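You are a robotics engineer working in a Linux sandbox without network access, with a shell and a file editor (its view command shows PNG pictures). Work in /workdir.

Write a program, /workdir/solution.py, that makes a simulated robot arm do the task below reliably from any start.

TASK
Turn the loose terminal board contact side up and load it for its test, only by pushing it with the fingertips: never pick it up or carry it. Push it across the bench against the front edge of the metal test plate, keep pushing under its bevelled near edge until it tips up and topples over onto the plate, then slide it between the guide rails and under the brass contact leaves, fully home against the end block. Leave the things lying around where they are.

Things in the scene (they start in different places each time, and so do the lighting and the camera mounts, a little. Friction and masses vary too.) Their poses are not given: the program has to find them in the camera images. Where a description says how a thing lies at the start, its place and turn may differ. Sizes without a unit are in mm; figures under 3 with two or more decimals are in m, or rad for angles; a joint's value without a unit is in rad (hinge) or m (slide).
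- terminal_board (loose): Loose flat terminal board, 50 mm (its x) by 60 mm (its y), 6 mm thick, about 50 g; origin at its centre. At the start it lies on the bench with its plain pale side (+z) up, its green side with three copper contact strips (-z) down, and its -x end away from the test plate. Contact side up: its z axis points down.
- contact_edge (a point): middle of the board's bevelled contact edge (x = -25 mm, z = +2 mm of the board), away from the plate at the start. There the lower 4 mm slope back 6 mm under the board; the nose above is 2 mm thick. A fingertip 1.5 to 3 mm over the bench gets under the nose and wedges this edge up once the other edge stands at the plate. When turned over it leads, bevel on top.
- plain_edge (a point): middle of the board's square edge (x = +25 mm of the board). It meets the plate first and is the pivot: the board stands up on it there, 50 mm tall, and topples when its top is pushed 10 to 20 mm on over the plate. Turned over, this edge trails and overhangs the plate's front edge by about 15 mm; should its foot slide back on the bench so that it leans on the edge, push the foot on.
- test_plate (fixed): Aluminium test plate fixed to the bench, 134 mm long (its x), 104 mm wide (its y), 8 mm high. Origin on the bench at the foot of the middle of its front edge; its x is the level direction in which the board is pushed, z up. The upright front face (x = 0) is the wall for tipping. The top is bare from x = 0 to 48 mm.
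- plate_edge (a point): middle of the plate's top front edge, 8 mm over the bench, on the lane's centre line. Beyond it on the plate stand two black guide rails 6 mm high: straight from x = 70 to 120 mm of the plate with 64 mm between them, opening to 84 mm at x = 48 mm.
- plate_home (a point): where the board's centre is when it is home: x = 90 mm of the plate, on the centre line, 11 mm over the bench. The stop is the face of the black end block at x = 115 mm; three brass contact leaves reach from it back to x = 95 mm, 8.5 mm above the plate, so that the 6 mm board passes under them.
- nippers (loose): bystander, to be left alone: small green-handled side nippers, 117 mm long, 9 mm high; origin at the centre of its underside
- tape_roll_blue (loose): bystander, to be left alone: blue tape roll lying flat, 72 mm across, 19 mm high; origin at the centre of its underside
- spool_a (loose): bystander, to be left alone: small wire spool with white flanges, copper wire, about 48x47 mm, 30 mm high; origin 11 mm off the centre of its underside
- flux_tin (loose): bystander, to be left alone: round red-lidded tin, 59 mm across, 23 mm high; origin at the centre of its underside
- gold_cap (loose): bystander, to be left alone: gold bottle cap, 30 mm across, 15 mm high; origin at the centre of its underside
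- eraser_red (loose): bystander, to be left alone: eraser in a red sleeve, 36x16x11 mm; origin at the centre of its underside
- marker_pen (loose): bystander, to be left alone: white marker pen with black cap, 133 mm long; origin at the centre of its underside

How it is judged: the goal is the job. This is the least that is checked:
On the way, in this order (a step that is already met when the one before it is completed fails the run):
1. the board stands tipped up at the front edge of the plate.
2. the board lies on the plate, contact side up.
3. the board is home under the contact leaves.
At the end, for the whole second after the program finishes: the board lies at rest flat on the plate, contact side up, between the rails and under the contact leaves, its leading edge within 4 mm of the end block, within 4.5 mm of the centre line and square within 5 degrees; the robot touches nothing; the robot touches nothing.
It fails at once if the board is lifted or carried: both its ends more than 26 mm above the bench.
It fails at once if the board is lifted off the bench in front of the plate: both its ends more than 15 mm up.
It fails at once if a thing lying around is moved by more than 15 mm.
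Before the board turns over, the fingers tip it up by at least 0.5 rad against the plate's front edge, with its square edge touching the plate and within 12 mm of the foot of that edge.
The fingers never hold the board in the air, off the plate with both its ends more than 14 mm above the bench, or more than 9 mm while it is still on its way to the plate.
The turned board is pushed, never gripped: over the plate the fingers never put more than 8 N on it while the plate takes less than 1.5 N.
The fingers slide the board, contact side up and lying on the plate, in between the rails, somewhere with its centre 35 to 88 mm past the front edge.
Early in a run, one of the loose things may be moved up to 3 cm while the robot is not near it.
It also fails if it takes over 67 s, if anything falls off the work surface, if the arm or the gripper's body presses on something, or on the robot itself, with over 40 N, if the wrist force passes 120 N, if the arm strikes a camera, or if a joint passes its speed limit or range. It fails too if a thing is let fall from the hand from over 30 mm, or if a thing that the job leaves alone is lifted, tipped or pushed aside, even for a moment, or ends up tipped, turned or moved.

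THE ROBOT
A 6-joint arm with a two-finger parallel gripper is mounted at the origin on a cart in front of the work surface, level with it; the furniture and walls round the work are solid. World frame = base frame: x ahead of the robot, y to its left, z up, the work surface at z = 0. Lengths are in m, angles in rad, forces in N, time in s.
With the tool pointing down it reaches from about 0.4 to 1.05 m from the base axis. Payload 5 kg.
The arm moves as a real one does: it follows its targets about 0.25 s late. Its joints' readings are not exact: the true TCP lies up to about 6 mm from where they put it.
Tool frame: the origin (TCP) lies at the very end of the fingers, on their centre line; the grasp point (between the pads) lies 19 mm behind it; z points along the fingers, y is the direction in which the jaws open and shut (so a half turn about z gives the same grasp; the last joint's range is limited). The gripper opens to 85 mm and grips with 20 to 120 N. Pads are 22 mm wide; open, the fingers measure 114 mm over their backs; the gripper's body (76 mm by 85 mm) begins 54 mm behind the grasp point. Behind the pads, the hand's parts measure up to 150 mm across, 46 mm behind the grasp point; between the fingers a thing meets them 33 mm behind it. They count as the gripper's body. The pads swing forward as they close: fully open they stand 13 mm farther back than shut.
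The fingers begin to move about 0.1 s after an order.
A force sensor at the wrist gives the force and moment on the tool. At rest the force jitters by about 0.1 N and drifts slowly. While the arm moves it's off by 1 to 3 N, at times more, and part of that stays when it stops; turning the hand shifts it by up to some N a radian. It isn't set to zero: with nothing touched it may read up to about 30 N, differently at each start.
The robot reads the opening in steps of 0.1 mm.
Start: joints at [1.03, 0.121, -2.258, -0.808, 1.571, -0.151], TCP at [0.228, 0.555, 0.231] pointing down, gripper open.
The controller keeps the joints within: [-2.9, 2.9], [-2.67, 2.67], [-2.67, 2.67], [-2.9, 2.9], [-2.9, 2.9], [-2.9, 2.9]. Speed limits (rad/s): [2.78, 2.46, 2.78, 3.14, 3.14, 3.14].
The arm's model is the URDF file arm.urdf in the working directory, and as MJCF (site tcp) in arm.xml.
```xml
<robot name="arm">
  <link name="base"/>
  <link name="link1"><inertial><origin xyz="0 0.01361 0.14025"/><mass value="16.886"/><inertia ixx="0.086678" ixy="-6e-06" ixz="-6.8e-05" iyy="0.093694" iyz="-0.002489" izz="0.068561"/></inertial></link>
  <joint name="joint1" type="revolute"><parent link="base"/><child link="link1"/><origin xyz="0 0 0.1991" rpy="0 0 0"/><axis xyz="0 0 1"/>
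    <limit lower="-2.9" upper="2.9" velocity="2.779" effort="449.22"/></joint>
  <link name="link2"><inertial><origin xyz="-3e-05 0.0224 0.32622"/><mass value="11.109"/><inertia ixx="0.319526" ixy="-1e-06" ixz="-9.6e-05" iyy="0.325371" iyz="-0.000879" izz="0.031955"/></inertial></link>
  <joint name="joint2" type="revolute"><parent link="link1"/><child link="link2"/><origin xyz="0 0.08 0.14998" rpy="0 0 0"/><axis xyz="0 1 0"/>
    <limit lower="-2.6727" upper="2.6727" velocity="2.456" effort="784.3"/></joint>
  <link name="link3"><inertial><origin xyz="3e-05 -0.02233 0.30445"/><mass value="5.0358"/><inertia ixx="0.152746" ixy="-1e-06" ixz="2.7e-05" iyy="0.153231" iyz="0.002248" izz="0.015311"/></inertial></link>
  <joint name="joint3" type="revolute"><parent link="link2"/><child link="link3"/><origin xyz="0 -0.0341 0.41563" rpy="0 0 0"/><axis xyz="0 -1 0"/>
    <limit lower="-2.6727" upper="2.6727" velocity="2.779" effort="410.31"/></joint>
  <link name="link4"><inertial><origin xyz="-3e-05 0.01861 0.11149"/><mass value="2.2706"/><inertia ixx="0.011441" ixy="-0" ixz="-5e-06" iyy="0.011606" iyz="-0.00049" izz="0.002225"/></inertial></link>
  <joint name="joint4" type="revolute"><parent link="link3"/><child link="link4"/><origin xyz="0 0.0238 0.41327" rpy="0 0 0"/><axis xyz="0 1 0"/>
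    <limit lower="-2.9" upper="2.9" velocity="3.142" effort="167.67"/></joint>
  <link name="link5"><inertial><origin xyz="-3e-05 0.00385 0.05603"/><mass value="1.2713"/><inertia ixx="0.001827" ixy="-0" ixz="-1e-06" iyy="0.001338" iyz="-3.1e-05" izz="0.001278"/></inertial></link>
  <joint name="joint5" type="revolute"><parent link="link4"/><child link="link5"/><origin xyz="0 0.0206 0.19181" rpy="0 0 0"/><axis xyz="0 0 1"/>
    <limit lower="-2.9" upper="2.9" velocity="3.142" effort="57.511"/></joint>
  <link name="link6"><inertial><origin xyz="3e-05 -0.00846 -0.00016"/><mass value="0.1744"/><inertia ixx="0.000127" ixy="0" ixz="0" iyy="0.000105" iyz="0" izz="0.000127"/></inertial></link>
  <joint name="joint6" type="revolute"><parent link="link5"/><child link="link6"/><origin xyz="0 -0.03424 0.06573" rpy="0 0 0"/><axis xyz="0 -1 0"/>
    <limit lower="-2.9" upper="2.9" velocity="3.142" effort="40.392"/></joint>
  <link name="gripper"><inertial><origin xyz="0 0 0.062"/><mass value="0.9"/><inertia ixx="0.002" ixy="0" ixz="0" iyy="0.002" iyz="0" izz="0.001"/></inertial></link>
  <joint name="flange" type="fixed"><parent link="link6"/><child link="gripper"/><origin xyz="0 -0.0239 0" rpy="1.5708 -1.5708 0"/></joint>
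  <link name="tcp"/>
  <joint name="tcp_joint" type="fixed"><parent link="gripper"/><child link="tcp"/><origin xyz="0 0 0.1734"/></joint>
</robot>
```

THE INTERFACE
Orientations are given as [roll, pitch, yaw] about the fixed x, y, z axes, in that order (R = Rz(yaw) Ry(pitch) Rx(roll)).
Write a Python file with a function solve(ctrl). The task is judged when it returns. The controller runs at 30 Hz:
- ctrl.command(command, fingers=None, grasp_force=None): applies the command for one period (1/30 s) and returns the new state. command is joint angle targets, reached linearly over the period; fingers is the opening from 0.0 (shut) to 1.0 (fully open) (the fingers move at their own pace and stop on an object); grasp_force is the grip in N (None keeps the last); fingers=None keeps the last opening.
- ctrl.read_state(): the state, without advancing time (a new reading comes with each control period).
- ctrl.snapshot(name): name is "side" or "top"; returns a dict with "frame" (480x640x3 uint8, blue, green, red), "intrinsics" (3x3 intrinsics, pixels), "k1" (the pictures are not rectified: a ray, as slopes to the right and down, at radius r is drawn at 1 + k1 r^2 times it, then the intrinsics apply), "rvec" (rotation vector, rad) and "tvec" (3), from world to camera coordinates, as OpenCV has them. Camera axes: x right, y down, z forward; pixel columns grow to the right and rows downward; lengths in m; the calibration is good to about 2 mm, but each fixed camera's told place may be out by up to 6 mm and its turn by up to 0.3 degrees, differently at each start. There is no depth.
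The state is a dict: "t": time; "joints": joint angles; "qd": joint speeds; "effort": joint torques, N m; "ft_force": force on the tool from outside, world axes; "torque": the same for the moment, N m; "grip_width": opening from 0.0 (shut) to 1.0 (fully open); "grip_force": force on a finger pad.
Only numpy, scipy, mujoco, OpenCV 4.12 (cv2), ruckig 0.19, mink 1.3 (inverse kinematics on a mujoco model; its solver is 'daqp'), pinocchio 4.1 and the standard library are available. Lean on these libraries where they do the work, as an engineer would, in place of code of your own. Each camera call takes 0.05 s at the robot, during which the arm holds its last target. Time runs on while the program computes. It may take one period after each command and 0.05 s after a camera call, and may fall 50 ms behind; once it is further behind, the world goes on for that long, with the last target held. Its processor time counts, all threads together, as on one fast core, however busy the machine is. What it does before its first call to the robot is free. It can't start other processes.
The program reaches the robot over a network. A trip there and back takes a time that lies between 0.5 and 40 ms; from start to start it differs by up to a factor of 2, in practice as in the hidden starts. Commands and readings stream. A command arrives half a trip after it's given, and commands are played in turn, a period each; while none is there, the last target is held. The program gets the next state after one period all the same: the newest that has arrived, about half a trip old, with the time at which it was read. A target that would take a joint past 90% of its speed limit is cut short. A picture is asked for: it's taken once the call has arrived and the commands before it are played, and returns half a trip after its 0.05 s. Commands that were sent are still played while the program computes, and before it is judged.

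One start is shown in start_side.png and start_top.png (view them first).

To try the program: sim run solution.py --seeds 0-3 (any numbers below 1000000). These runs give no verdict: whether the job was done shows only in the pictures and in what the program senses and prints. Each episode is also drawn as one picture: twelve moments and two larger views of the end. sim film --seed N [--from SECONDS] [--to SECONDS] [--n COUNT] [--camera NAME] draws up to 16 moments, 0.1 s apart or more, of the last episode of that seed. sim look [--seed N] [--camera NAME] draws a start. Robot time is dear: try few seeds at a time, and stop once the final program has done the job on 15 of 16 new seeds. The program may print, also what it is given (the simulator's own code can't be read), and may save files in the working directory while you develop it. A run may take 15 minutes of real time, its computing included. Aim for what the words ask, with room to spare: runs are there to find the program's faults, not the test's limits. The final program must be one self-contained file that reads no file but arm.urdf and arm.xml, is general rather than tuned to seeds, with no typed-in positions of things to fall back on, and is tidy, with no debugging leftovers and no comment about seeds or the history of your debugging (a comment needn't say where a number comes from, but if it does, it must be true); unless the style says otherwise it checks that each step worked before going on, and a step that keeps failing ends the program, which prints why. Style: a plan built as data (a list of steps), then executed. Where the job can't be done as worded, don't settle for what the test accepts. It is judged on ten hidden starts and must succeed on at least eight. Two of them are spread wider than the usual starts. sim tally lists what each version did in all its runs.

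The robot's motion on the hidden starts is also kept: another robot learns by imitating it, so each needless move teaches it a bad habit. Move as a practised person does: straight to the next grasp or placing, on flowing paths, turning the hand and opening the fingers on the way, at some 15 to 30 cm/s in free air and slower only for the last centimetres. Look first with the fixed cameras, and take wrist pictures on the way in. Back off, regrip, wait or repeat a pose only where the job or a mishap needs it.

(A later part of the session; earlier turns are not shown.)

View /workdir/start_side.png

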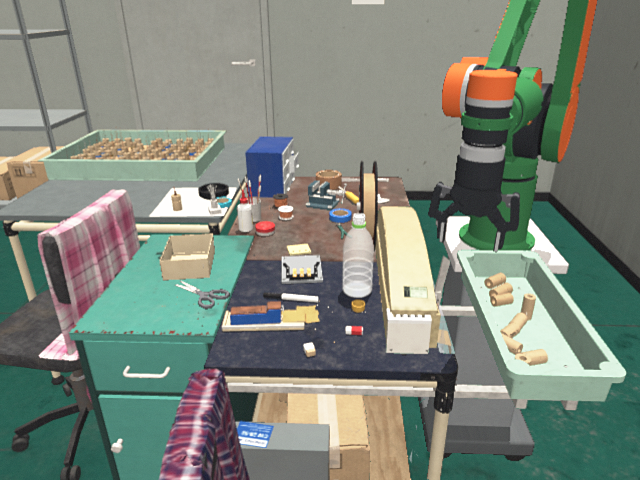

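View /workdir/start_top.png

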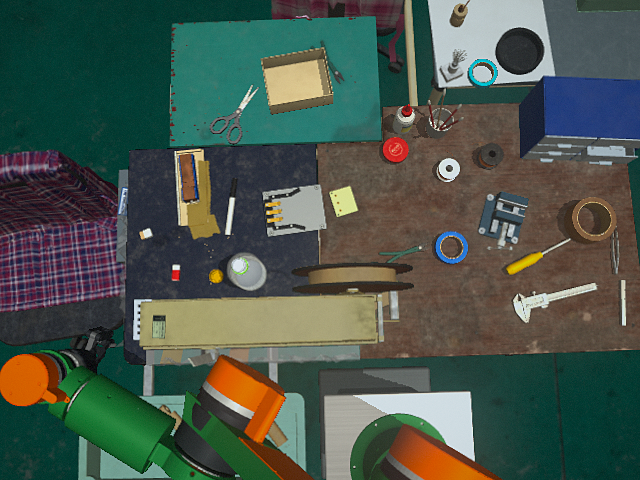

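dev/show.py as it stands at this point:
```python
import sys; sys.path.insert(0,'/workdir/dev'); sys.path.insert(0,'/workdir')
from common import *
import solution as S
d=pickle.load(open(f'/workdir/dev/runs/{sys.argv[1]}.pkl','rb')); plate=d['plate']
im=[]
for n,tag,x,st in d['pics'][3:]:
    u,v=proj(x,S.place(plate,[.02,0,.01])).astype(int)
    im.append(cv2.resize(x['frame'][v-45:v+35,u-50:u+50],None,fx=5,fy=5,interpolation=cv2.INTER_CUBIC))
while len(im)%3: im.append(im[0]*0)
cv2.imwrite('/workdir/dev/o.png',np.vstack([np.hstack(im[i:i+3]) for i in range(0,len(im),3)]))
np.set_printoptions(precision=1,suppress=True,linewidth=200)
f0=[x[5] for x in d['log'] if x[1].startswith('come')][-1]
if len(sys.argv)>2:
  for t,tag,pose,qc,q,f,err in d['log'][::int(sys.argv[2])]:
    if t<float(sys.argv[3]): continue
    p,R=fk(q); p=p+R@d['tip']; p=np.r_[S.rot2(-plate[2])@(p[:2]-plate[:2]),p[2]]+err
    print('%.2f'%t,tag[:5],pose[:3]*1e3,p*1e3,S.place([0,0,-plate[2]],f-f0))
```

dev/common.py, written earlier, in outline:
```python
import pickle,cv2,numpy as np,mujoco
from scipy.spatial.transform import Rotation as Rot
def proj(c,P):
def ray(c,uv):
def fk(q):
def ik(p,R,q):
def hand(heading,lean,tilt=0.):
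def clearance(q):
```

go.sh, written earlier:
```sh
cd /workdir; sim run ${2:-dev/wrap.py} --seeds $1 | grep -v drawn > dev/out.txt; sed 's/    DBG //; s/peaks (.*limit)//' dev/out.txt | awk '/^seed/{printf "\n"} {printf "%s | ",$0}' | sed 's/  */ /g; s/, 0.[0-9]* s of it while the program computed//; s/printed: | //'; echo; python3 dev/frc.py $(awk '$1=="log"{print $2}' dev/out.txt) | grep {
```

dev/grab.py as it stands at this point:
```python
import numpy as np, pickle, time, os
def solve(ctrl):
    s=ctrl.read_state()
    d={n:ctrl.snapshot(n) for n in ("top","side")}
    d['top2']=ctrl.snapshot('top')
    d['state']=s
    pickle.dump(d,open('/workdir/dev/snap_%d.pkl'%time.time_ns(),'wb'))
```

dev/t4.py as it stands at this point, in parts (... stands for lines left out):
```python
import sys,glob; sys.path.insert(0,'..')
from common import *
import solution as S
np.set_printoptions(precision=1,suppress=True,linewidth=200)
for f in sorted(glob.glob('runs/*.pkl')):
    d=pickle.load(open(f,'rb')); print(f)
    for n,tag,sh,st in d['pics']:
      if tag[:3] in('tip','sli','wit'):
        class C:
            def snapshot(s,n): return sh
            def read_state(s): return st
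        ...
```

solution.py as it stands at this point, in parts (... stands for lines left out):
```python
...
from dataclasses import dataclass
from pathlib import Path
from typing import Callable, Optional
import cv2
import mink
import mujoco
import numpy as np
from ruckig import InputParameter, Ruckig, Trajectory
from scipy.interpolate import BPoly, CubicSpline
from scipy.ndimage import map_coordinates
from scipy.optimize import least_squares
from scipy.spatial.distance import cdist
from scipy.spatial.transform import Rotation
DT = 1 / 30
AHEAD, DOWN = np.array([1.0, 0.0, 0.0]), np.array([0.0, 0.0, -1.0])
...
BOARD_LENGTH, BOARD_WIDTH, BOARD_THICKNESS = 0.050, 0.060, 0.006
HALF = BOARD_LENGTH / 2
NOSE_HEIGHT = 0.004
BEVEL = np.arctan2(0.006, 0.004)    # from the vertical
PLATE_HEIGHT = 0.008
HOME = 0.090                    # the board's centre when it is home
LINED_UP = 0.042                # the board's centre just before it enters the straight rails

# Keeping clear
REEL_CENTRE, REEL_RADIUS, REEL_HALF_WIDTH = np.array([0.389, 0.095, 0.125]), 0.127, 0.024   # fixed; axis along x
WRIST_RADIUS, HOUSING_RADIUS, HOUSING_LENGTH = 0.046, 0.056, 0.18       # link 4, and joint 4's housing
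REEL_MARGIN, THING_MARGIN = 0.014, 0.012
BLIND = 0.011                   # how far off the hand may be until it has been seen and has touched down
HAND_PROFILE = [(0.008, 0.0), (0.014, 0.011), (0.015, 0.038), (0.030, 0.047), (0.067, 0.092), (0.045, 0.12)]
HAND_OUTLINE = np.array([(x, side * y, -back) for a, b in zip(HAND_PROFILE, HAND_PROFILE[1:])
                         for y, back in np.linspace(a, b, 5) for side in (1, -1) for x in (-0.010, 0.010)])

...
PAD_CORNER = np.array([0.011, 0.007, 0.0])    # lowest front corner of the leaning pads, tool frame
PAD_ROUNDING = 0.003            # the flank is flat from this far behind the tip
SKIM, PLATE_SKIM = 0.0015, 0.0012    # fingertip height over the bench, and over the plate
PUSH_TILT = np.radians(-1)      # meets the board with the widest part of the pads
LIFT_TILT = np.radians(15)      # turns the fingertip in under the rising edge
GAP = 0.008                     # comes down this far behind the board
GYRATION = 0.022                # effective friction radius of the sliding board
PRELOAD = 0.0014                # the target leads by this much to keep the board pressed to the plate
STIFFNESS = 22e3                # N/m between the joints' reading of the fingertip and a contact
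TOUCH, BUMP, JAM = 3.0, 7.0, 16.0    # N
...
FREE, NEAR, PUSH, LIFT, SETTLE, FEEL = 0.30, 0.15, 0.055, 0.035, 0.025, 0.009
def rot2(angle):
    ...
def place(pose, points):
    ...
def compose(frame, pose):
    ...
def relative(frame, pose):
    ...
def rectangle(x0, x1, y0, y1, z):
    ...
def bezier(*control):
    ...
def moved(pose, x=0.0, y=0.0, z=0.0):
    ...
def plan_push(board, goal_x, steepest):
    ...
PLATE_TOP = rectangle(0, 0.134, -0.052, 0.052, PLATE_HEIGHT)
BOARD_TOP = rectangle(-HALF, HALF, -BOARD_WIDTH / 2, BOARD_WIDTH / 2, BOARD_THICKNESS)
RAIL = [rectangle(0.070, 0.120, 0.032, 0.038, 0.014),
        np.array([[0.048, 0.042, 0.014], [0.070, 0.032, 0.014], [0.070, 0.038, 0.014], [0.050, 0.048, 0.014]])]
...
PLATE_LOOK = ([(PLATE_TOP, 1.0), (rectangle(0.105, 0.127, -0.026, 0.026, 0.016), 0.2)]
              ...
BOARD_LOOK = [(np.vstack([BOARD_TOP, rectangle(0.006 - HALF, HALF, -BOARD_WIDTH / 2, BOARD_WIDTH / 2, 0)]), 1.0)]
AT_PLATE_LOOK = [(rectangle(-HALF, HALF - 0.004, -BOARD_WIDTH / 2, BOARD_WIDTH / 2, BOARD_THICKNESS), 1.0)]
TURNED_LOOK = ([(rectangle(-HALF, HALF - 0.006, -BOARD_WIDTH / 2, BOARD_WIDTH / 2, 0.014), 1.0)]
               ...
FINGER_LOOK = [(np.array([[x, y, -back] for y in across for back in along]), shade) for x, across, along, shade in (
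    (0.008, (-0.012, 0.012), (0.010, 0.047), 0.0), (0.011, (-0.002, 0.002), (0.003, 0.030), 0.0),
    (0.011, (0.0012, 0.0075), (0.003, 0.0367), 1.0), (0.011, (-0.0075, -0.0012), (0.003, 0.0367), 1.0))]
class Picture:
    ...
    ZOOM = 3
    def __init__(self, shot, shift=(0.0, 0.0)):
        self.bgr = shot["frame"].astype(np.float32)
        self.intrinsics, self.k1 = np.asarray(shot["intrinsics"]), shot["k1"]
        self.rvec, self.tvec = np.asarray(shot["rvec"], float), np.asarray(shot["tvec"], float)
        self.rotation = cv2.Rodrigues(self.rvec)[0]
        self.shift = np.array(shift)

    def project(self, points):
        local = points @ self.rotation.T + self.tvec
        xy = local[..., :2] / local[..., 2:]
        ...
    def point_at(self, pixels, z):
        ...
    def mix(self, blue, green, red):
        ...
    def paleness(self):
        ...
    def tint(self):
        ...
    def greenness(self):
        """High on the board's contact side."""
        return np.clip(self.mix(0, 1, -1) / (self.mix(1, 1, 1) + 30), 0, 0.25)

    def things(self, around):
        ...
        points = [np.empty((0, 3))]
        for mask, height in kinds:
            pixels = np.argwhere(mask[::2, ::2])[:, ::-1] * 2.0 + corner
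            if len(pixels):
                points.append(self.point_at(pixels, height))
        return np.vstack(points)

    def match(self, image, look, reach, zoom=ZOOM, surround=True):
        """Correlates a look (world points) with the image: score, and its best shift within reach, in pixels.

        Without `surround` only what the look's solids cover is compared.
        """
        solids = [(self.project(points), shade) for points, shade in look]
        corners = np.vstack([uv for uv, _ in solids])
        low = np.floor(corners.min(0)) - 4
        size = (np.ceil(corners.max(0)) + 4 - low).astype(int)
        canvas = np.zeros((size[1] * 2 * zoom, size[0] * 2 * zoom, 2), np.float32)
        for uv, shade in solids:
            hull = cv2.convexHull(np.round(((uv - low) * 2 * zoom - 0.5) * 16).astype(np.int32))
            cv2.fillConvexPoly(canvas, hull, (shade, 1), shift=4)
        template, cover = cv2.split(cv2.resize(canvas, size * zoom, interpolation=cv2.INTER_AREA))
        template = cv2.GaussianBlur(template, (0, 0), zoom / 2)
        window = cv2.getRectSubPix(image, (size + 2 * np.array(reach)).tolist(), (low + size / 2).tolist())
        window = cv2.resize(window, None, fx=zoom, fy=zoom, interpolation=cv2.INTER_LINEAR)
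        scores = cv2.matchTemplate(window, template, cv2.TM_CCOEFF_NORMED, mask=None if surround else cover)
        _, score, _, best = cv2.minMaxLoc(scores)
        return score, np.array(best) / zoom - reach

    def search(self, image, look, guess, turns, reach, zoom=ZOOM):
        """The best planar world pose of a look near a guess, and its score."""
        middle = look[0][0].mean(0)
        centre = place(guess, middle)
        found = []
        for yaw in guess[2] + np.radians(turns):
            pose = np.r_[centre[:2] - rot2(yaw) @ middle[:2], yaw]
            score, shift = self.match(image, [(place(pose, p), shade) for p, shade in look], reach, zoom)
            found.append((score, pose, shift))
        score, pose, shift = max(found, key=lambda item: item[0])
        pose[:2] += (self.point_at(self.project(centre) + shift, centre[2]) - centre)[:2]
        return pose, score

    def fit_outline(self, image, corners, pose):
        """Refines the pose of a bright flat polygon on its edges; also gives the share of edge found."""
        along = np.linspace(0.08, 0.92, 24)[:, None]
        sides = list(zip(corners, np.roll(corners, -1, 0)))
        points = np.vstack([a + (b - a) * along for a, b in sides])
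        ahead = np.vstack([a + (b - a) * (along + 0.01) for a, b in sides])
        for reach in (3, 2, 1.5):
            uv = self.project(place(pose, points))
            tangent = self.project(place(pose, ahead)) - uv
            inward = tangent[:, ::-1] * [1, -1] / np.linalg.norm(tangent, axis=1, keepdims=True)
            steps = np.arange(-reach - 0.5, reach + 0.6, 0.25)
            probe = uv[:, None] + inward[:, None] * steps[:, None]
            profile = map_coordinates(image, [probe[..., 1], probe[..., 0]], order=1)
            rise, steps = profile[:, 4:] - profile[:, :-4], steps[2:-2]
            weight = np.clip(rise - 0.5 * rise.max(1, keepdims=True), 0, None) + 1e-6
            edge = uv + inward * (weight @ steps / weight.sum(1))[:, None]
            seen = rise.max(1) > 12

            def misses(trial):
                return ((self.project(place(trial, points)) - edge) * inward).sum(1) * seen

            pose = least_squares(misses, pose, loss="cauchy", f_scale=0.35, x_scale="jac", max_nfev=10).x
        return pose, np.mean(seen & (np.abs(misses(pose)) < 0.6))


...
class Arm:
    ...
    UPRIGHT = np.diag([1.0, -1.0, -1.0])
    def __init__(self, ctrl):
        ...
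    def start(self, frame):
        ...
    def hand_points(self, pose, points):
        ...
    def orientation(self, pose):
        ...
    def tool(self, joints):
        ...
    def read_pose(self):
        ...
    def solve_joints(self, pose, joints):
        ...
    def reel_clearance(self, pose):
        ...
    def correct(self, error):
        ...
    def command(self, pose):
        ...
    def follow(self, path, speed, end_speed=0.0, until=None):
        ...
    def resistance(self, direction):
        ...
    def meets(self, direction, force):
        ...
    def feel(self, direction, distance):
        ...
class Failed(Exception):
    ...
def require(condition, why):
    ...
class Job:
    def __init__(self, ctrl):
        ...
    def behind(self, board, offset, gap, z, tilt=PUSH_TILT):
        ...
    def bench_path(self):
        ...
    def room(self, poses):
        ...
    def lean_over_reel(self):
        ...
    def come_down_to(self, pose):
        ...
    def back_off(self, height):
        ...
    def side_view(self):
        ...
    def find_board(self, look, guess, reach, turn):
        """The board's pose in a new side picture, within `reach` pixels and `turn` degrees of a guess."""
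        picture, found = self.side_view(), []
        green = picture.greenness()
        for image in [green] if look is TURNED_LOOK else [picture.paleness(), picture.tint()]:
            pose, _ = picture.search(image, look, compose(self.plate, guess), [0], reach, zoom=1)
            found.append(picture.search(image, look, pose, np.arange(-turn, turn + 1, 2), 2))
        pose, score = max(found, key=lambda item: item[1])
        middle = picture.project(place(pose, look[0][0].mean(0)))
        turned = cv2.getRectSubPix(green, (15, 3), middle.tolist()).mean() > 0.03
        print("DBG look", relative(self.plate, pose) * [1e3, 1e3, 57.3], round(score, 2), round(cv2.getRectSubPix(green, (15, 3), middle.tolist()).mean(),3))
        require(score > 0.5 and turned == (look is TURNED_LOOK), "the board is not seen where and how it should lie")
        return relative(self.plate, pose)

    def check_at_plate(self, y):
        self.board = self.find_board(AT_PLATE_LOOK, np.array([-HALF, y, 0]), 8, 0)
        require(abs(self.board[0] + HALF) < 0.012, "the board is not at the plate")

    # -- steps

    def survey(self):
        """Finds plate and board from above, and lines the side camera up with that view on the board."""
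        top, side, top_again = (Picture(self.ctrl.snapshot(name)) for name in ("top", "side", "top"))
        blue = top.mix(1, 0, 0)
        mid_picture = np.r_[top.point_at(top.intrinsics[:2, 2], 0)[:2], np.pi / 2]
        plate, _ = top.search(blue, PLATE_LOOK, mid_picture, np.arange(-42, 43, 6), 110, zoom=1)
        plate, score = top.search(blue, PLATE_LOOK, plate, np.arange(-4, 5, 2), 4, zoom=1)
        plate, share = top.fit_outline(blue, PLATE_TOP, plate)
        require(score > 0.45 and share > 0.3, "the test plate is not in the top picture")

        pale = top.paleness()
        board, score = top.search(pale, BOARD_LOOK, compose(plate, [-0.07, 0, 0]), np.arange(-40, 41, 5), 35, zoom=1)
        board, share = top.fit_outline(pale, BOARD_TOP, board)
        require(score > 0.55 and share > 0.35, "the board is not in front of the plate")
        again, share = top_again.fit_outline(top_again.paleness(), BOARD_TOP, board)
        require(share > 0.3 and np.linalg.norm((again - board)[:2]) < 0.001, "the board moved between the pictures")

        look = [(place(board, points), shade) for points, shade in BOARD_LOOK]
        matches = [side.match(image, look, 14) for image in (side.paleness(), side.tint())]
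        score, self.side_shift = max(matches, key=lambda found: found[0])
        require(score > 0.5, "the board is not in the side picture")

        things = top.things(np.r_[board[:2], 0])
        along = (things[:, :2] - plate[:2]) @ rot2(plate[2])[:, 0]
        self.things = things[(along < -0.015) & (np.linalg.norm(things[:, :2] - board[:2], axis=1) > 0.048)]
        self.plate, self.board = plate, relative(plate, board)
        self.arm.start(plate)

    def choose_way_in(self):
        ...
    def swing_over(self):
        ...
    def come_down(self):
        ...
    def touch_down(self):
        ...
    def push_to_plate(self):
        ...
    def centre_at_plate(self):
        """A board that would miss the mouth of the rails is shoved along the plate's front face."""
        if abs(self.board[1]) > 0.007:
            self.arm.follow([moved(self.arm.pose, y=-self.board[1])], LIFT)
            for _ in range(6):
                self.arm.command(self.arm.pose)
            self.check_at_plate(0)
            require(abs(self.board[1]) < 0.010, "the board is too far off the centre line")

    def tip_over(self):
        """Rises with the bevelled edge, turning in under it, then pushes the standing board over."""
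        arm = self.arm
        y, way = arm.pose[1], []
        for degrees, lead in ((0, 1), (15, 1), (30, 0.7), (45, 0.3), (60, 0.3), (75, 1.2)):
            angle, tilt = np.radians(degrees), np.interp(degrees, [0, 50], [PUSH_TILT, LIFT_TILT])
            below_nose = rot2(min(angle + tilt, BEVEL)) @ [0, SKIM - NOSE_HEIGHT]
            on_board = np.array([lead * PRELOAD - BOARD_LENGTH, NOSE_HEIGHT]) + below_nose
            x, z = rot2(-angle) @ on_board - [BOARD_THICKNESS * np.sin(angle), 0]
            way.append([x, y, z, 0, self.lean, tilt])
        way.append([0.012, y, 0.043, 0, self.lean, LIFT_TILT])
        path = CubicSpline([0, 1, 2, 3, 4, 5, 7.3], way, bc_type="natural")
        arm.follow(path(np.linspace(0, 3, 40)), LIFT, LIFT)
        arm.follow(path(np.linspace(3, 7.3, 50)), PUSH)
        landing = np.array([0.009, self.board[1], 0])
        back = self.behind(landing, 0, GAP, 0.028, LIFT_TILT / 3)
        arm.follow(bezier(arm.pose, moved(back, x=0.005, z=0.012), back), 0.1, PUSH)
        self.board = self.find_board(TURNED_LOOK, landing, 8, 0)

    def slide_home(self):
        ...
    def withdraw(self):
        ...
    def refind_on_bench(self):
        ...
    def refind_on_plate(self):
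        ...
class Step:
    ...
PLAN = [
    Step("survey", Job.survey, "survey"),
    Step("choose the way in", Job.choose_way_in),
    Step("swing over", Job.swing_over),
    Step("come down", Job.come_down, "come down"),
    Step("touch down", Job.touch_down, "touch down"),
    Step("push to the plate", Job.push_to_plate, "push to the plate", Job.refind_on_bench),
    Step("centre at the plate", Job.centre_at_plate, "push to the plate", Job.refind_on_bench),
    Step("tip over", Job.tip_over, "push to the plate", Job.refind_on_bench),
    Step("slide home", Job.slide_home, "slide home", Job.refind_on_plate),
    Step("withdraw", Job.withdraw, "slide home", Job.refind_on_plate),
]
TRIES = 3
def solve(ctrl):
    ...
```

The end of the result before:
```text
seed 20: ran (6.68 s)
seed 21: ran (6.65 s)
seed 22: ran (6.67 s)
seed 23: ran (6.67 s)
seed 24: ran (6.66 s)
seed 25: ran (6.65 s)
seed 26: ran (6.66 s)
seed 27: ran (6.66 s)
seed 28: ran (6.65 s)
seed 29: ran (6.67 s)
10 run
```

```bash
cd /workdir; python3 - <<'E'
s=open('solution.py').read()
def rep(a,b):
    global s
    assert a in s,a
    s=s.replace(a,b)
rep('''        self.board = self.find_board(TURNED_LOOK, landing, 8, 0)
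''','''        self.board = self.find_board(TURNED_LOOK, landing, 8, 0)
        self.board[0] = min(self.board[0], landing[0])      # this view judges distance poorly: err on the near side
''')
open('solution.py','w').write(s)
E
cat > dev/fault.py <<'E'
import sys; sys.path[:0]=['/workdir','/workdir/dev']
import numpy as np, solution as S, wrap
def solve(ctrl):
    p=S.Picture(ctrl.snapshot('top')); mode=open('/workdir/dev/MODE').read().split(); val=float(mode[1])*1e-3
    plan,pp,pre,cs=list(S.PLAN),S.plan_push,S.PRELOAD,S.CubicSpline
    def patch(name,f):
        i=[s.name for s in S.PLAN].index(name); s=S.PLAN[i]; S.PLAN[i]=S.Step(name,lambda j:f(j,s.action),s.retry_from,s.recover)
    if mode[0]=='moved':
        def f(j,a): a(j); j.board+=[val,.022,0]
        patch('survey',f)
    if mode[0]=='off':
        def g(b,x,steepest):
            if x>0: return pp(b,x,steepest)
            o,P=pp(b-[0,val,0],x,steepest); return o,P+[0,val,0]
        S.plan_push=g
    if mode[0]=='slip':
        n=[0]
        def f(j,a):
            n[0]+=1; S.PRELOAD=-.003 if n[0]==1 else pre; 
            try: a(j)
            finally: S.PRELOAD=pre
        patch('tip over',f)
    if mode[0]=='lean':
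        def f(j,a):
            a(j); arm=j.arm   # drag the flipped board back by its top until it leans on the edge
            p=j.behind([.025,j.board[1],0],0,0,.02); p[0]=.004; arm.follow([p],.05); arm.feel(S.DOWN,.012)
            q=arm.pose.copy(); q[2]+=.0001; arm.follow([q,S.moved(q,x=-.001)],.01); arm.follow([S.moved(q,x=-.017)],.02); arm.follow([S.moved(arm.pose,z=.02),S.moved(arm.pose,x=-.02,z=.02)],.03)
            j.board=j.find_board(S.TURNED_LOOK,np.array([0.,0,0]),8,0)
        patch('tip over',f)
    try: wrap.solve(ctrl)
    finally: S.PLAN[:]=plan; S.plan_push=pp
E
r(){ echo "== $1"; echo $1 > dev/MODE; bash dev/go.sh $2 dev/fault.py; }; r "moved 20" 8; r "off 18" 10; r "off -18" 11; r "off 5" 9; r "slip 0" 1; r "lean 0" 0
```

```text
== moved 20

seed 8: ran (15.59 s) | : {'wrist_N': 18.39, 'joint_speed': 0.25} | way 12 [-1. 28.] [-75.5 28.1 0. ] | look [-50.4 -2.4 -5. ] 0.95 0.0 | way 12 [-1. 26.] [-94.6 -4.9 0. ] | hand [-2. -3.9 3.2] 0.97 | push [-50.4 -2.4 -3. ] [-25. 0. -0.] | wall [-48.7 -4.3 1.6] | look [-20.2 -0. 0. ] 0.93 0.0 | look [9.2 0.9 0. ] 0.92 0.104 | home [64.2 0.5 9.2] | look [90. -0. 0.] 0.85 0.071 | The board is home, contact side up. | log 553_159 | 1 run | 
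553_159 {'touch': 9, 'push ': 19, 'tip o': 17, 'slide': 7, 'withd': 13} 
== off 18

seed 10: ran (24.95 s) | : {'wrist_N': 22.93, 'joint_speed': 0.23} | way 12 [-1. 30.] [-111.9 -19.3 0. ] | look [-64.7 -5.4 8.3] 0.96 0.0 | hand [ 2.8 -3.8 2.9] 0.96 | push [-69.4 -6.6 8.3] [-25. 15. 0.] | wall [-49.1 7.3 1.6] | look [-22.6 14.7 0. ] 0.93 0.0 | look [-21.1 3.1 0. ] 0.93 0.0 | look [12.6 -1. 0. ] 0.9 0.022 | 'tip over' failed: the board is not seen where and how it should lie | look [-6.8 -4.3 0. ] 0.72 0.018 | push [-29. -4.3 0. ] [-23. -1.9 0. ] | 'push to the plate' failed: the board did not stop at the plate | look [-7.2 -4.6 0. ] 0.74 0.019 | push [-29. -4.6 0. ] [-23. -2.2 0. ] | 'push to the plate' failed: the board did not stop at the plate | look [-7.2 -4.9 -2. ] 0.73 0.019 | push [-29. -4.9 -2. ] [-23. -2.6 0. ] | 'push to the plate' failed: the board did not stop at the plate | look [-7.2 -5.2 -2. ] 0.73 0.019 | Giving up: no more tries for 'push to the plate' | log 512_65 | 1 run | 
512_65 {'touch': 14, 'push ': 25, 'centr': 18, 'tip o': 19} 
== off -18

seed 11: ran (16.95 s) | : {'wrist_N': 25.17, 'joint_speed': 0.2} | way 12 [-1. 32.] [-130.2 20.1 0. ] | look [-87.7 7.6 -8.8] 0.97 0.0 | hand [-5.2 5.4 2.5] 0.96 | push [-87.7 7.6 -8.8] [-25. -18. 0.] | wall [-52.2 -10.3 1.6] | look [-23.3 -15. 0. ] 0.96 0.0 | look [-24. -2.7 0. ] 0.96 0.0 | look [ 8.3 -0.9 0. ] 0.93 0.089 | home [64.1 -0.1 9.2] | look [86.4 -1.3 0. ] 0.86 0.052 | The board is home, contact side up. | log 511_97 | 1 run | 
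511_97 {'touch': 16, 'push ': 28, 'centr': 12, 'tip o': 13, 'slide': 3, 'withd': 11} 
== off 5

seed 9: ran (17.02 s) | : {'wrist_N': 29.94, 'joint_speed': 0.28} | way 12 [-1. 36.] [22. 0. 8.] | look [-59.7 7.2 9.5] 0.98 0.0 | hand [ 0.6 -11.3 2.6] 0.94 | push [-59.7 7.2 9.5] [-25. 5. 0.] | wall [-48.1 11.4 1.8] | look [-20.7 4.4 0. ] 0.9 0.0 | look [11.4 6. 0. ] 0.91 0.063 | home [64. 5.6 9.2] | look [92.1 -0.3 0. ] 0.8 0.033 | The board is home, contact side up. | log 492_-5 | 1 run | 
492_-5 {'touch': 19, 'push ': 33, 'tip o': 20, 'slide': 20, 'withd': 11} 
== slip 0

seed 1: ran (22.13 s) | : {'wrist_N': 19.89, 'joint_speed': 0.27} | way 12 [-1. 28.] [-109.3 -7.3 0. ] | look [-60.8 -4.4 2.3] 0.93 0.0 | hand [ 8.2 -1.3 3.2] 0.97 | push [-65.3 -4.6 0.3] [-25. 0. 0.] | wall [-48. -2.8 1.6] | look [-22.3 -0.1 0. ] 0.93 0.0 | look [66.9 15.5 0. ] 0.14 0.0 | 'tip over' failed: the board is not seen where and how it should lie | look [-32.9 0.8 -2. ] 0.88 0.0 | push [-32.9 0.8 -2. ] [-25. 0. -0.] | wall [-50. -0.1 1.5] | look [-22.9 -0.3 0. ] 0.94 0.0 | look [10.8 -1.5 0. ] 0.89 0.12 | home [64.2 -1.1 9.3] | look [90. -0. 0.] 0.85 0.076 | The board is home, contact side up. | log 524_110 | 1 run | 
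524_110 {'touch': 10, 'push ': 23, 'tip o': 16, 'slide': 7, 'withd': 13} 
== lean 0

seed 0: ran (20.35 s) | : {'wrist_N': 20.7, 'joint_speed': 0.21} | way 12 [-1. 30.] [-99.5 13.7 0. ] | look [-54.8 7.3 9.3] 0.96 0.0 | hand [-0.2 -8.9 2.7] 0.95 | push [-54.8 7.4 5.3] [-25. 0. 0.] | wall [-51.5 9.4 1.5] | look [-20.4 1.9 0. ] 0.9 0.0 | look [9.3 1. 0. ] 0.95 0.126 | look [1.7 1.6 0. ] 0.94 0.123 | home [64.2 1.4 9.2] | look [90.3 -0.8 0. ] 0.86 0.075 | The board is home, contact side up. | log 542_102 | 1 run | 
542_102 {'touch': 11, 'push ': 23, 'tip o': 18, 'slide': 12, 'withd': 13}
```

```bash
cd /workdir; python3 dev/show.py 542_102 2 12 | grep slide | head -36; python3 dev/show.py 512_65
```

View /workdir/dev/o.png

```text
14.92 slide [-33.    1.3  33.3] [-31.3   1.4  33.5] [-0.9 -1.5  0.2]
14.98 slide [-32.9   1.4  32.3] [-32.    1.4  33.6] [-0.3 -1.   0.3]
15.05 slide [-32.8   1.6  30.3] [-32.4   1.3  33.6] [-0.6 -1.2  0.7]
15.12 slide [-32.6   1.8  27.5] [-32.4   1.   33.6] [-0.3 -1.3  0.7]
15.18 slide [-32.3   2.   23.9] [-32.4   0.6  33.3] [-0.  -1.1  0.8]
15.25 slide [-32.1   2.3  20.3] [-32.4   0.4  32. ] [ 0.  -1.4  0.8]
15.32 slide [-31.8   2.5  16.6] [-32.4   0.6  29.5] [-0.7 -0.9  0.4]
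15.38 slide [-31.6   2.7  13. ] [-32.5   1.1  26.1] [-1.1 -1.7  0.9]
15.45 slide [-31.5   2.9   9.3] [-32.6   1.8  22.2] [ 0.3 -1.6  1.2]
15.52 slide [-31.4   3.    5.8] [-32.7   2.4  18.3] [-0.8 -0.5  0.6]
15.58 slide [-31.3   3.    3.1] [-32.5   2.8  14.5] [-1.4 -1.7  0.5]
15.65 slide [-31.3   3.1   1.2] [-32.3   3.   11. ] [-1.  -2.6  0.1]
15.72 slide [-29.4   3.1   1.5] [-32.1   3.2   7.9] [ 0.1 -1.9  1.3]
15.78 slide [-26.6   3.1   1.8] [-31.8   3.5   5.1] [ 0.3 -1.9  0.3]
15.85 slide [-23.1   3.    2.3] [-31.1   4.2   3. ] [-0.3 -1.4  0.2]
15.92 slide [-20.    2.9   4.3] [-29.9   5.    1.8] [-0.1 -1.5 -0.3]
15.98 slide [-16.9   2.8   6.2] [-27.8   5.1   1.7] [-0.4 -1.1  0.3]
16.05 slide [-13.7   2.7   8.1] [-24.9   4.3   2.5] [-1.1 -1.8  0.5]
16.12 slide [-10.3   2.5   9.2] [-21.9   3.6   3.7] [-0.5 -1.8  0.6]
16.18 slide [-6.6  2.4  9.2] [-18.8   3.2   5.2] [-0.8 -1.4  0.7]
16.25 slide [-2.9  2.2  9.2] [-15.5   2.7   6.9] [-1.  -1.9  0.6]
16.32 slide [0.8 2.1 9.2] [-12.1   2.2   8.3] [-0.4 -1.6  0.6]
16.38 slide [4.5 1.9 9.2] [-8.7  1.9  9.3] [-1.4 -0.6  0.4]
16.45 slide [8.1 1.8 9.2] [-5.1  1.5  9.9] [-1.3 -0.6  0.6]
16.52 slide [11.8  1.6  9.2] [-1.5  1.3 10.1] [ 0.4 -1.1  0.8]
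16.58 slide [15.5  1.5  9.2] [2.1 1.4 9.9] [-0.6 -1.   0.3]
16.65 slide [19.2  1.4  9.2] [5.7 1.6 9.5] [-0.6 -1.3  0.8]
16.72 slide [22.9  1.4  9.2] [9.2 1.7 9.1] [ 0.5 -0.7  0.4]
16.78 slide [26.6  1.4  9.2] [12.9  1.7  8.9] [-0.4 -0.9  0.7]
16.85 slide [30.3  1.4  9.2] [16.5  1.6  8.9] [-0.8 -1.9  1.1]
16.92 slide [34.   1.4  9.2] [20.2  1.5  9. ] [-2.3 -0.6 -0.1]
16.98 slide [37.7  1.4  9.2] [23.5  1.7  8.9] [-0.4 -2.   1.3]
17.05 slide [41.4  1.4  9.2] [27.6  1.6  9.1] [-1.  -1.9  1. ]
17.12 slide [45.1  1.4  9.2] [31.4  1.3  9.3] [ 0.2 -1.3  1.7]
17.18 slide [48.7  1.4  9.2] [35.1  1.2  9.3] [-0.2 -0.6  0.5]
17.25 slide [52.4  1.4  9.2] [38.8  1.2  9.3] [-0.9 -1.2  0.9]
```

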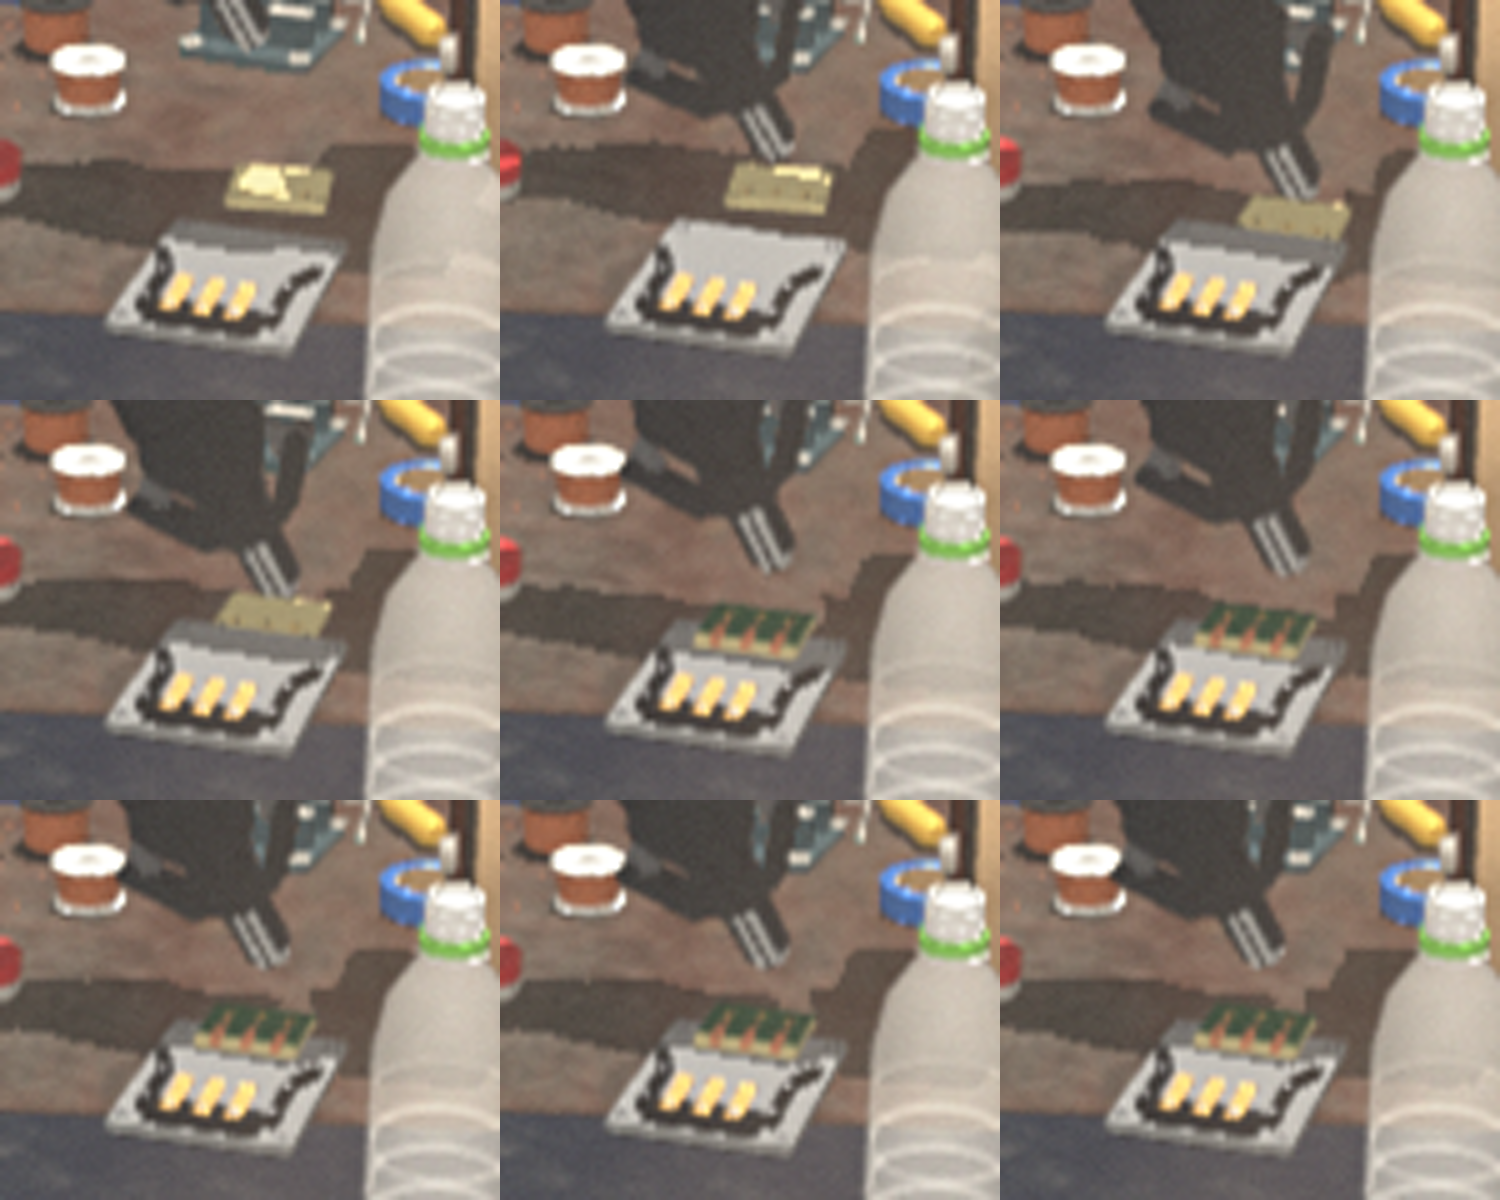

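```bash
cd /workdir; python3 - <<'E'
s=open('solution.py').read()
def rep(a,b):
    global s
    assert a in s,a
    s=s.replace(a,b)
a=s.index("        picture, found = self.side_view(), []"); b=s.index('    def check_at_plate(')
s=s[:a]+'''        picture, found = self.side_view(), []
        for image in [picture.greenness()] if look is TURNED_LOOK else [picture.paleness(), picture.tint()]:
            pose, _ = picture.search(image, look, compose(self.plate, guess), [0], reach, zoom=1)
            found.append(picture.search(image, look, pose, np.arange(-turn, turn + 1, 2), 2))
        pose, score = max(found, key=lambda item: item[1])
        print("DBG look", relative(self.plate, pose) * [1e3, 1e3, 57.3], round(score, 2))
        require(score > 0.55, "the board is not seen where and how it should lie")
        return relative(self.plate, pose)

'''+s[b:]
rep("+ 30), 0, 0.25)","+ 30), -0.03, 0.25)")
rep("if abs(self.board[1]) > 0.007:","if abs(self.board[1]) > 0.0045:")
open('solution.py','w').write(s)
E
cd dev; cat > t4.py <<'E'
import sys,glob,io,contextlib; sys.path.insert(0,'..')
from common import *
import solution as S
np.set_printoptions(precision=2,suppress=True,linewidth=200)
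for lo in (0,-.03,-.06):
  R={}
  for f in sorted(glob.glob('runs/*.pkl')):
    d=pickle.load(open(f,'rb'))
    for n,tag,sh,st in d['pics'][3:]:
        p=S.Picture(sh,d['shift']); im=np.clip(p.mix(0,1,-1)/(p.mix(1,1,1)+30),lo,.25)
        g=S.compose(d['plate'],[.09 if tag[:3]=='wit' else .009,0,0]); pose,_=p.search(im,S.TURNED_LOOK,g,[0],8,zoom=1); pose,sc=p.search(im,S.TURNED_LOOK,pose,[0],2)
        R.setdefault(tag[:4],[]).append(sc)
  print(lo,{k:np.sort(v)[[0,1,2,-2,-1]] for k,v in R.items() if len(v)>4})
shots=pickle.load(open('shots.pkl','rb')); st=pickle.load(open('s0.pkl','rb'))['state']
class C:
    def __init__(s,d): s.d=d
    def snapshot(s,n): return s.d
    def read_state(s): return st
cnt=[]
for k,sh in shots.items():
    p=S.Picture(sh); T=p.things(np.array([.56,-.07,0]))
    def n(h,lo,hi): return ((abs(T[:,2]-h)<1e-4)&(T[:,:2]>lo).all(1)&(T[:,:2]<hi).all(1)).sum()
    cnt.append((n(.03,(.585,-.22),(.71,-.08)),n(.023,(.62,-.1),(.75,.05)),n(.019,(.35,-.25),(.55,-.05)),k))
cnt=np.array(cnt)
for i in range(3): print(cnt[np.argsort(cnt[:,i])[:6]][:,[i,3]].tolist(),np.median(cnt[:,i]))
for k in (6,9,110,172,186,102):
    j=S.Job(C(shots[k])); j.survey(); p0,b0=j.plate,S.compose(j.plate,j.board); p=S.Picture(shots[k])
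    for dx in (.01,.02,.03,.04):
        a=np.linspace(0,6.28,60); P=np.vstack([np.c_[a*0+x,.095+.124*np.cos(a),.125+.124*np.sin(a)] for x in (.37,.408)])
        uv=p.project(P)+p.project(np.array([.45+dx,.05,0]))-p.project(np.array([.45,.05,0]))
        im=shots[k]['frame'].copy(); cv2.fillConvexPoly(im,cv2.convexHull(uv.astype('i4')),(25,25,30))
        j=S.Job(C(dict(shots[k],frame=im)))
        try: j.survey(); print(k,dx,round(p0[0]-dx,3),(j.plate-p0)*[1e3,1e3,57],(S.compose(j.plate,j.board)-b0)*[1e3,1e3,57])
        except S.Failed as e: print(k,dx,round(p0[0]-dx,3),e)
E
python3 t4.py
```

```text
0 {'come': array([0.  , 0.  , 0.11, 0.61, 0.68]), 'touc': array([0.  , 0.  , 0.  , 0.64, 0.67]), 'push': array([0.  , 0.  , 0.  , 0.9 , 0.91]), 'tip ': array([0.14, 0.23, 0.89, 0.94, 0.94]), 'with': array([0.8 , 0.82, 0.82, 0.87, 0.87]), 'slid': array([0.89, 0.9 , 0.9 , 0.92, 0.92])}
-0.03 {'come': array([0.5 , 0.51, 0.51, 0.87, 0.88]), 'touc': array([0.46, 0.49, 0.5 , 0.74, 0.83]), 'push': array([0.4 , 0.43, 0.44, 0.85, 0.85]), 'tip ': array([0.51, 0.53, 0.85, 0.93, 0.94]), 'with': array([0.73, 0.78, 0.78, 0.84, 0.85]), 'slid': array([0.88, 0.89, 0.9 , 0.91, 0.91])}
-0.06 {'come': array([0.48, 0.48, 0.48, 0.82, 0.84]), 'touc': array([0.44, 0.44, 0.47, 0.75, 0.76]), 'push': array([0.36, 0.42, 0.43, 0.74, 0.74]), 'tip ': array([0.48, 0.49, 0.73, 0.91, 0.92]), 'with': array([0.66, 0.73, 0.73, 0.82, 0.83]), 'slid': array([0.85, 0.86, 0.88, 0.89, 0.89])}
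[[0, 179], [8, 8], [14, 138], [17, 1], [18, 119], [24, 110]] 97.0
[[118, 151], [121, 6], [123, 146], [124, 138], [125, 121], [125, 183]] 134.0
[[29, 102], [30, 110], [50, 101], [72, 126], [83, 161], [84, 116]] 99.0
6 0.01 0.462 the test plate is not in the top picture
6 0.02 0.452 the test plate is not in the top picture
6 0.03 0.442 the test plate is not in the top picture
6 0.04 0.432 the test plate is not in the top picture
9 0.01 0.483 [-0.12  0.02 -0.07] [-0. -0. -0.]
9 0.02 0.473 [ 0.46 -0.07  0.23] [-0. -0. -0.]
9 0.03 0.463 [33.18  5.43  0.04] [-0. -0. -0.]
9 0.04 0.453 [45.22  7.34 -0.64] [ 0.01 -0.03  0.12]
110 0.01 0.465 [ 0.46 -0.1   0.24] [ 0. -0. -0.]
110 0.02 0.455 the test plate is not in the top picture
110 0.03 0.445 [45.75  0.84  1.38] [ 0.13 -0.01 -0.3 ]
110 0.04 0.435 the test plate is not in the top picture
172 0.01 0.47 [ 0.08 -0.03  0.13] [ 0.21  0.   -0.67]
172 0.02 0.46 [ 2.48 -1.49  1.67] [11.8  -1.71  0.6 ]
172 0.03 0.45 the test plate is not in the top picture
172 0.04 0.44 the test plate is not in the top picture
186 0.01 0.464 [ 1.75 -0.33  1.01] [0.47 0.05 0.63]
186 0.02 0.454 the test plate is not in the top picture
186 0.03 0.444 the board is not in front of the plate
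186 0.04 0.434 the test plate is not in the top picture
102 0.01 0.474 [-0.54  0.14 -0.24] [-0.04  0.01  0.06]
102 0.02 0.464 [20.32 -2.4  -0.33] [ 0.33 -0.06 -0.35]
102 0.03 0.454 the test plate is not in the top picture
102 0.04 0.444 the test plate is not in the top picture
```

```bash
cd /workdir; python3 - <<'E'
s=open('solution.py').read()
def rep(a,b):
    global s
    assert a in s,a
    s=s.replace(a,b)
rep("+ 30), -0.03, 0.25)","+ 30), 0, 0.25)")
rep('''        self.shift = np.array(shift)
''','''        self.shift = np.array(shift)
        self.clear = np.ones(self.bgr.shape[:2], np.float32)    # 0 where the reel hides the bench
        cv2.fillConvexPoly(self.clear, cv2.convexHull(np.round(self.project(REEL_RIMS)).astype(np.int32)), 0)
        self.clear = cv2.erode(self.clear, np.ones((7, 7), np.uint8))
''')
rep('''WRIST_RADIUS, HOUSING''','''REEL_RIMS = REEL_CENTRE + [(side * REEL_HALF_WIDTH, REEL_RADIUS * np.cos(angle), REEL_RADIUS * np.sin(angle))
                           for side in (1, -1) for angle in np.linspace(0, 2 * np.pi, 36)]
WRIST_RADIUS, HOUSING''')
rep('''    def match(self, image, look, reach, zoom=ZOOM, surround=True):''','''    def edges(self, image):
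        """The fine detail of an image, left out where the reel is in the way; to be matched `by_edges`."""
        smooth = cv2.GaussianBlur(image * self.clear, (0, 0), 2) / (cv2.GaussianBlur(self.clear, (0, 0), 2) + 1e-3)
        return (image - smooth) * self.clear

    def match(self, image, look, reach, zoom=ZOOM, surround=True, by_edges=False):''')
rep('''        window = cv2.getRectSubPix(image''','''        if by_edges:
            template -= cv2.GaussianBlur(template, (0, 0), 2 * zoom)
        window = cv2.getRectSubPix(image''')
rep("def search(self, image, look, guess, turns, reach, zoom=ZOOM):","def search(self, image, look, guess, turns, reach, **options):")
rep("for p, shade in look], reach, zoom)","for p, shade in look], reach, **options)")
rep('''            seen = rise.max(1) > 12
''','''            clear = map_coordinates(self.clear, uv.T[::-1], order=0) > 0
            seen = clear & (rise.max(1) > 12)
''')
rep("np.mean(seen & (np.abs(misses(pose)) < 0.6))","np.sum(seen & (np.abs(misses(pose)) < 0.6)) / max(clear.sum(), 30)")
a=s.index("        blue = top.mix(1, 0, 0)"); b=s.index("        again, share =")
s=s[:a]+'''        mid_picture = np.r_[top.point_at(top.intrinsics[:2, 2], 0)[:2], np.pi / 2]
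        plate, share = top.locate(top.mix(1, 0, 0), PLATE_LOOK, PLATE_TOP, mid_picture, 110)
        require(share > 0.55, "the test plate is not in the top picture")
        board, share = top.locate(top.paleness(), BOARD_LOOK, BOARD_TOP, compose(plate, [-0.07, 0, 0]), 30)
        require(share > 0.55, "the board is not in front of the plate")
'''+s[b:]
rep("require(share > 0.3 and np","require(share > 0.5 and np")
rep('''    def fit_outline(''','''    def locate(self, image, look, corners, guess, reach):
        """Finds a flat thing from a rough guess: its pose, and the share of its outline that was seen."""
        edges = self.edges(image)
        pose, _ = self.search(edges, look, guess, np.arange(-40, 41, 4), reach, zoom=1, by_edges=True)
        return self.fit_outline(image, corners, pose)

    def fit_outline(''')
rep('''        self.board[0] = min(self.board[0], landing[0]) ''','''        require(self.board[0] > -HALF, "the board fell back")
        self.board[0] = min(self.board[0], landing[0]) ''')
open('solution.py','w').write(s)
s=open('dev/t4.py').read()
a=s.index('for lo in'); b=s.index('shots=pickle')
s=s[:a]+s[b:]
s=s.replace("for dx in (.01,.02,.03,.04):","for dx in (.01,.02,.03):").replace("        im=shots[k]['frame'].copy()","        S.REEL_RIMS=RR+[dx*.82,0,0]\n        im=shots[k]['frame'].copy()").replace("    j=S.Job(C(shots[k])); j.survey()","    S.REEL_RIMS=RR; j=S.Job(C(shots[k])); j.survey()").replace("cnt=[]","cnt=[]; RR=S.REEL_RIMS")
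s+='''
S.REEL_RIMS=RR
import time,vis
E=[]
for k,sh in shots.items():
    p=S.Picture(sh); t=time.time(); pl,s1=p.locate(p.mix(1,0,0),S.PLATE_LOOK,S.PLATE_TOP,np.r_[p.point_at(p.intrinsics[:2,2],0)[:2],np.pi/2],110); b,s2=p.locate(p.paleness(),S.BOARD_LOOK,S.BOARD_TOP,S.compose(pl,[-.07,0,0]),30); t=time.time()-t
    v=vis.Picture(sh); p2=vis.find_plate(v)[0]; b2=vis.find_board(v,p2)[0]
    E.append(np.r_[s1,s2,abs(pl-p2)*[1e3,1e3,57],abs(b-b2)*[1e3,1e3,57],t])
print(np.min(E,0),np.max(E,0))
tiles=[]
for k in (179,8,138,1,119,110):
    p=S.Picture(shots[k]); T=p.things(np.array([.56,-.07,0])); im=cv2.resize(shots[k]['frame'][120:260,370:520],None,fx=3.5,fy=3.5)
    for P in T: cv2.circle(im,((p.project(P)-[370,120]+.5)*3.5).astype(int).tolist(),1,(255,0,255) if P[2]>.025 else (0,255,255))
    tiles.append(im)
cv2.imwrite('o.png',np.vstack([np.hstack(tiles[:3]),np.hstack(tiles[3:])]))
'''
open('dev/t4.py','w').write(s)
E
cd dev; python3 t4.py
```

View /workdir/dev/o.png

```text
[[0, 179], [8, 8], [14, 138], [17, 1], [18, 119], [24, 110]] 97.0
[[118, 151], [121, 6], [123, 146], [124, 138], [125, 121], [125, 183]] 134.0
[[29, 102], [30, 110], [50, 101], [72, 126], [83, 161], [84, 116]] 99.0
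6 0.01 0.462 [-0.02  0.05 -0.02] [ 0.01  0.1  -0.3 ]
6 0.02 0.452 [ 0.05 -0.06  0.05] [-0.   -0.04  0.01]
6 0.03 0.442 [ 0.13 -0.13  0.11] [-0.   -0.03 -0.05]
9 0.01 0.483 [ 0.07 -0.04  0.05] [-0.  0.  0.]
9 0.02 0.473 [ 0.09 -0.09  0.07] [ 0.05 -0.   -0.05]
9 0.03 0.463 [0.03 0.   0.02] [ 0.1  -0.08  0.19]
110 0.01 0.465 [-0.03  0.03 -0.03] [ 0.05  0.01 -0.14]
110 0.02 0.455 [-0.05  0.05 -0.04] [ 0.12 -0.02 -0.21]
110 0.03 0.445 [-0.07  0.06 -0.06] [ 0.09 -0.14  0.12]
172 0.01 0.47 the board is not in front of the plate
172 0.02 0.46 [ 0.04 -0.04  0.03] [ 0.02  0.1  -0.16]
172 0.03 0.45 the board is not in front of the plate
186 0.01 0.464 the board is not in front of the plate
186 0.02 0.454 the board is not in front of the plate
186 0.03 0.444 the board is not in front of the plate
102 0.01 0.473 [-0.12  0.09 -0.11] [ 0.31 -0.05 -0.02]
102 0.02 0.463 [-0.27  0.23 -0.25] [ 0.31 -0.02 -0.14]
102 0.03 0.453 [-0.4   0.4  -0.38] [ 0.32  0.04 -0.25]
[0.79 0.76 0.   0.   0.   0.   0.   0.   0.06] [1.   1.   0.37 0.15 0.19 1.03 0.28 0.5  0.09]
```

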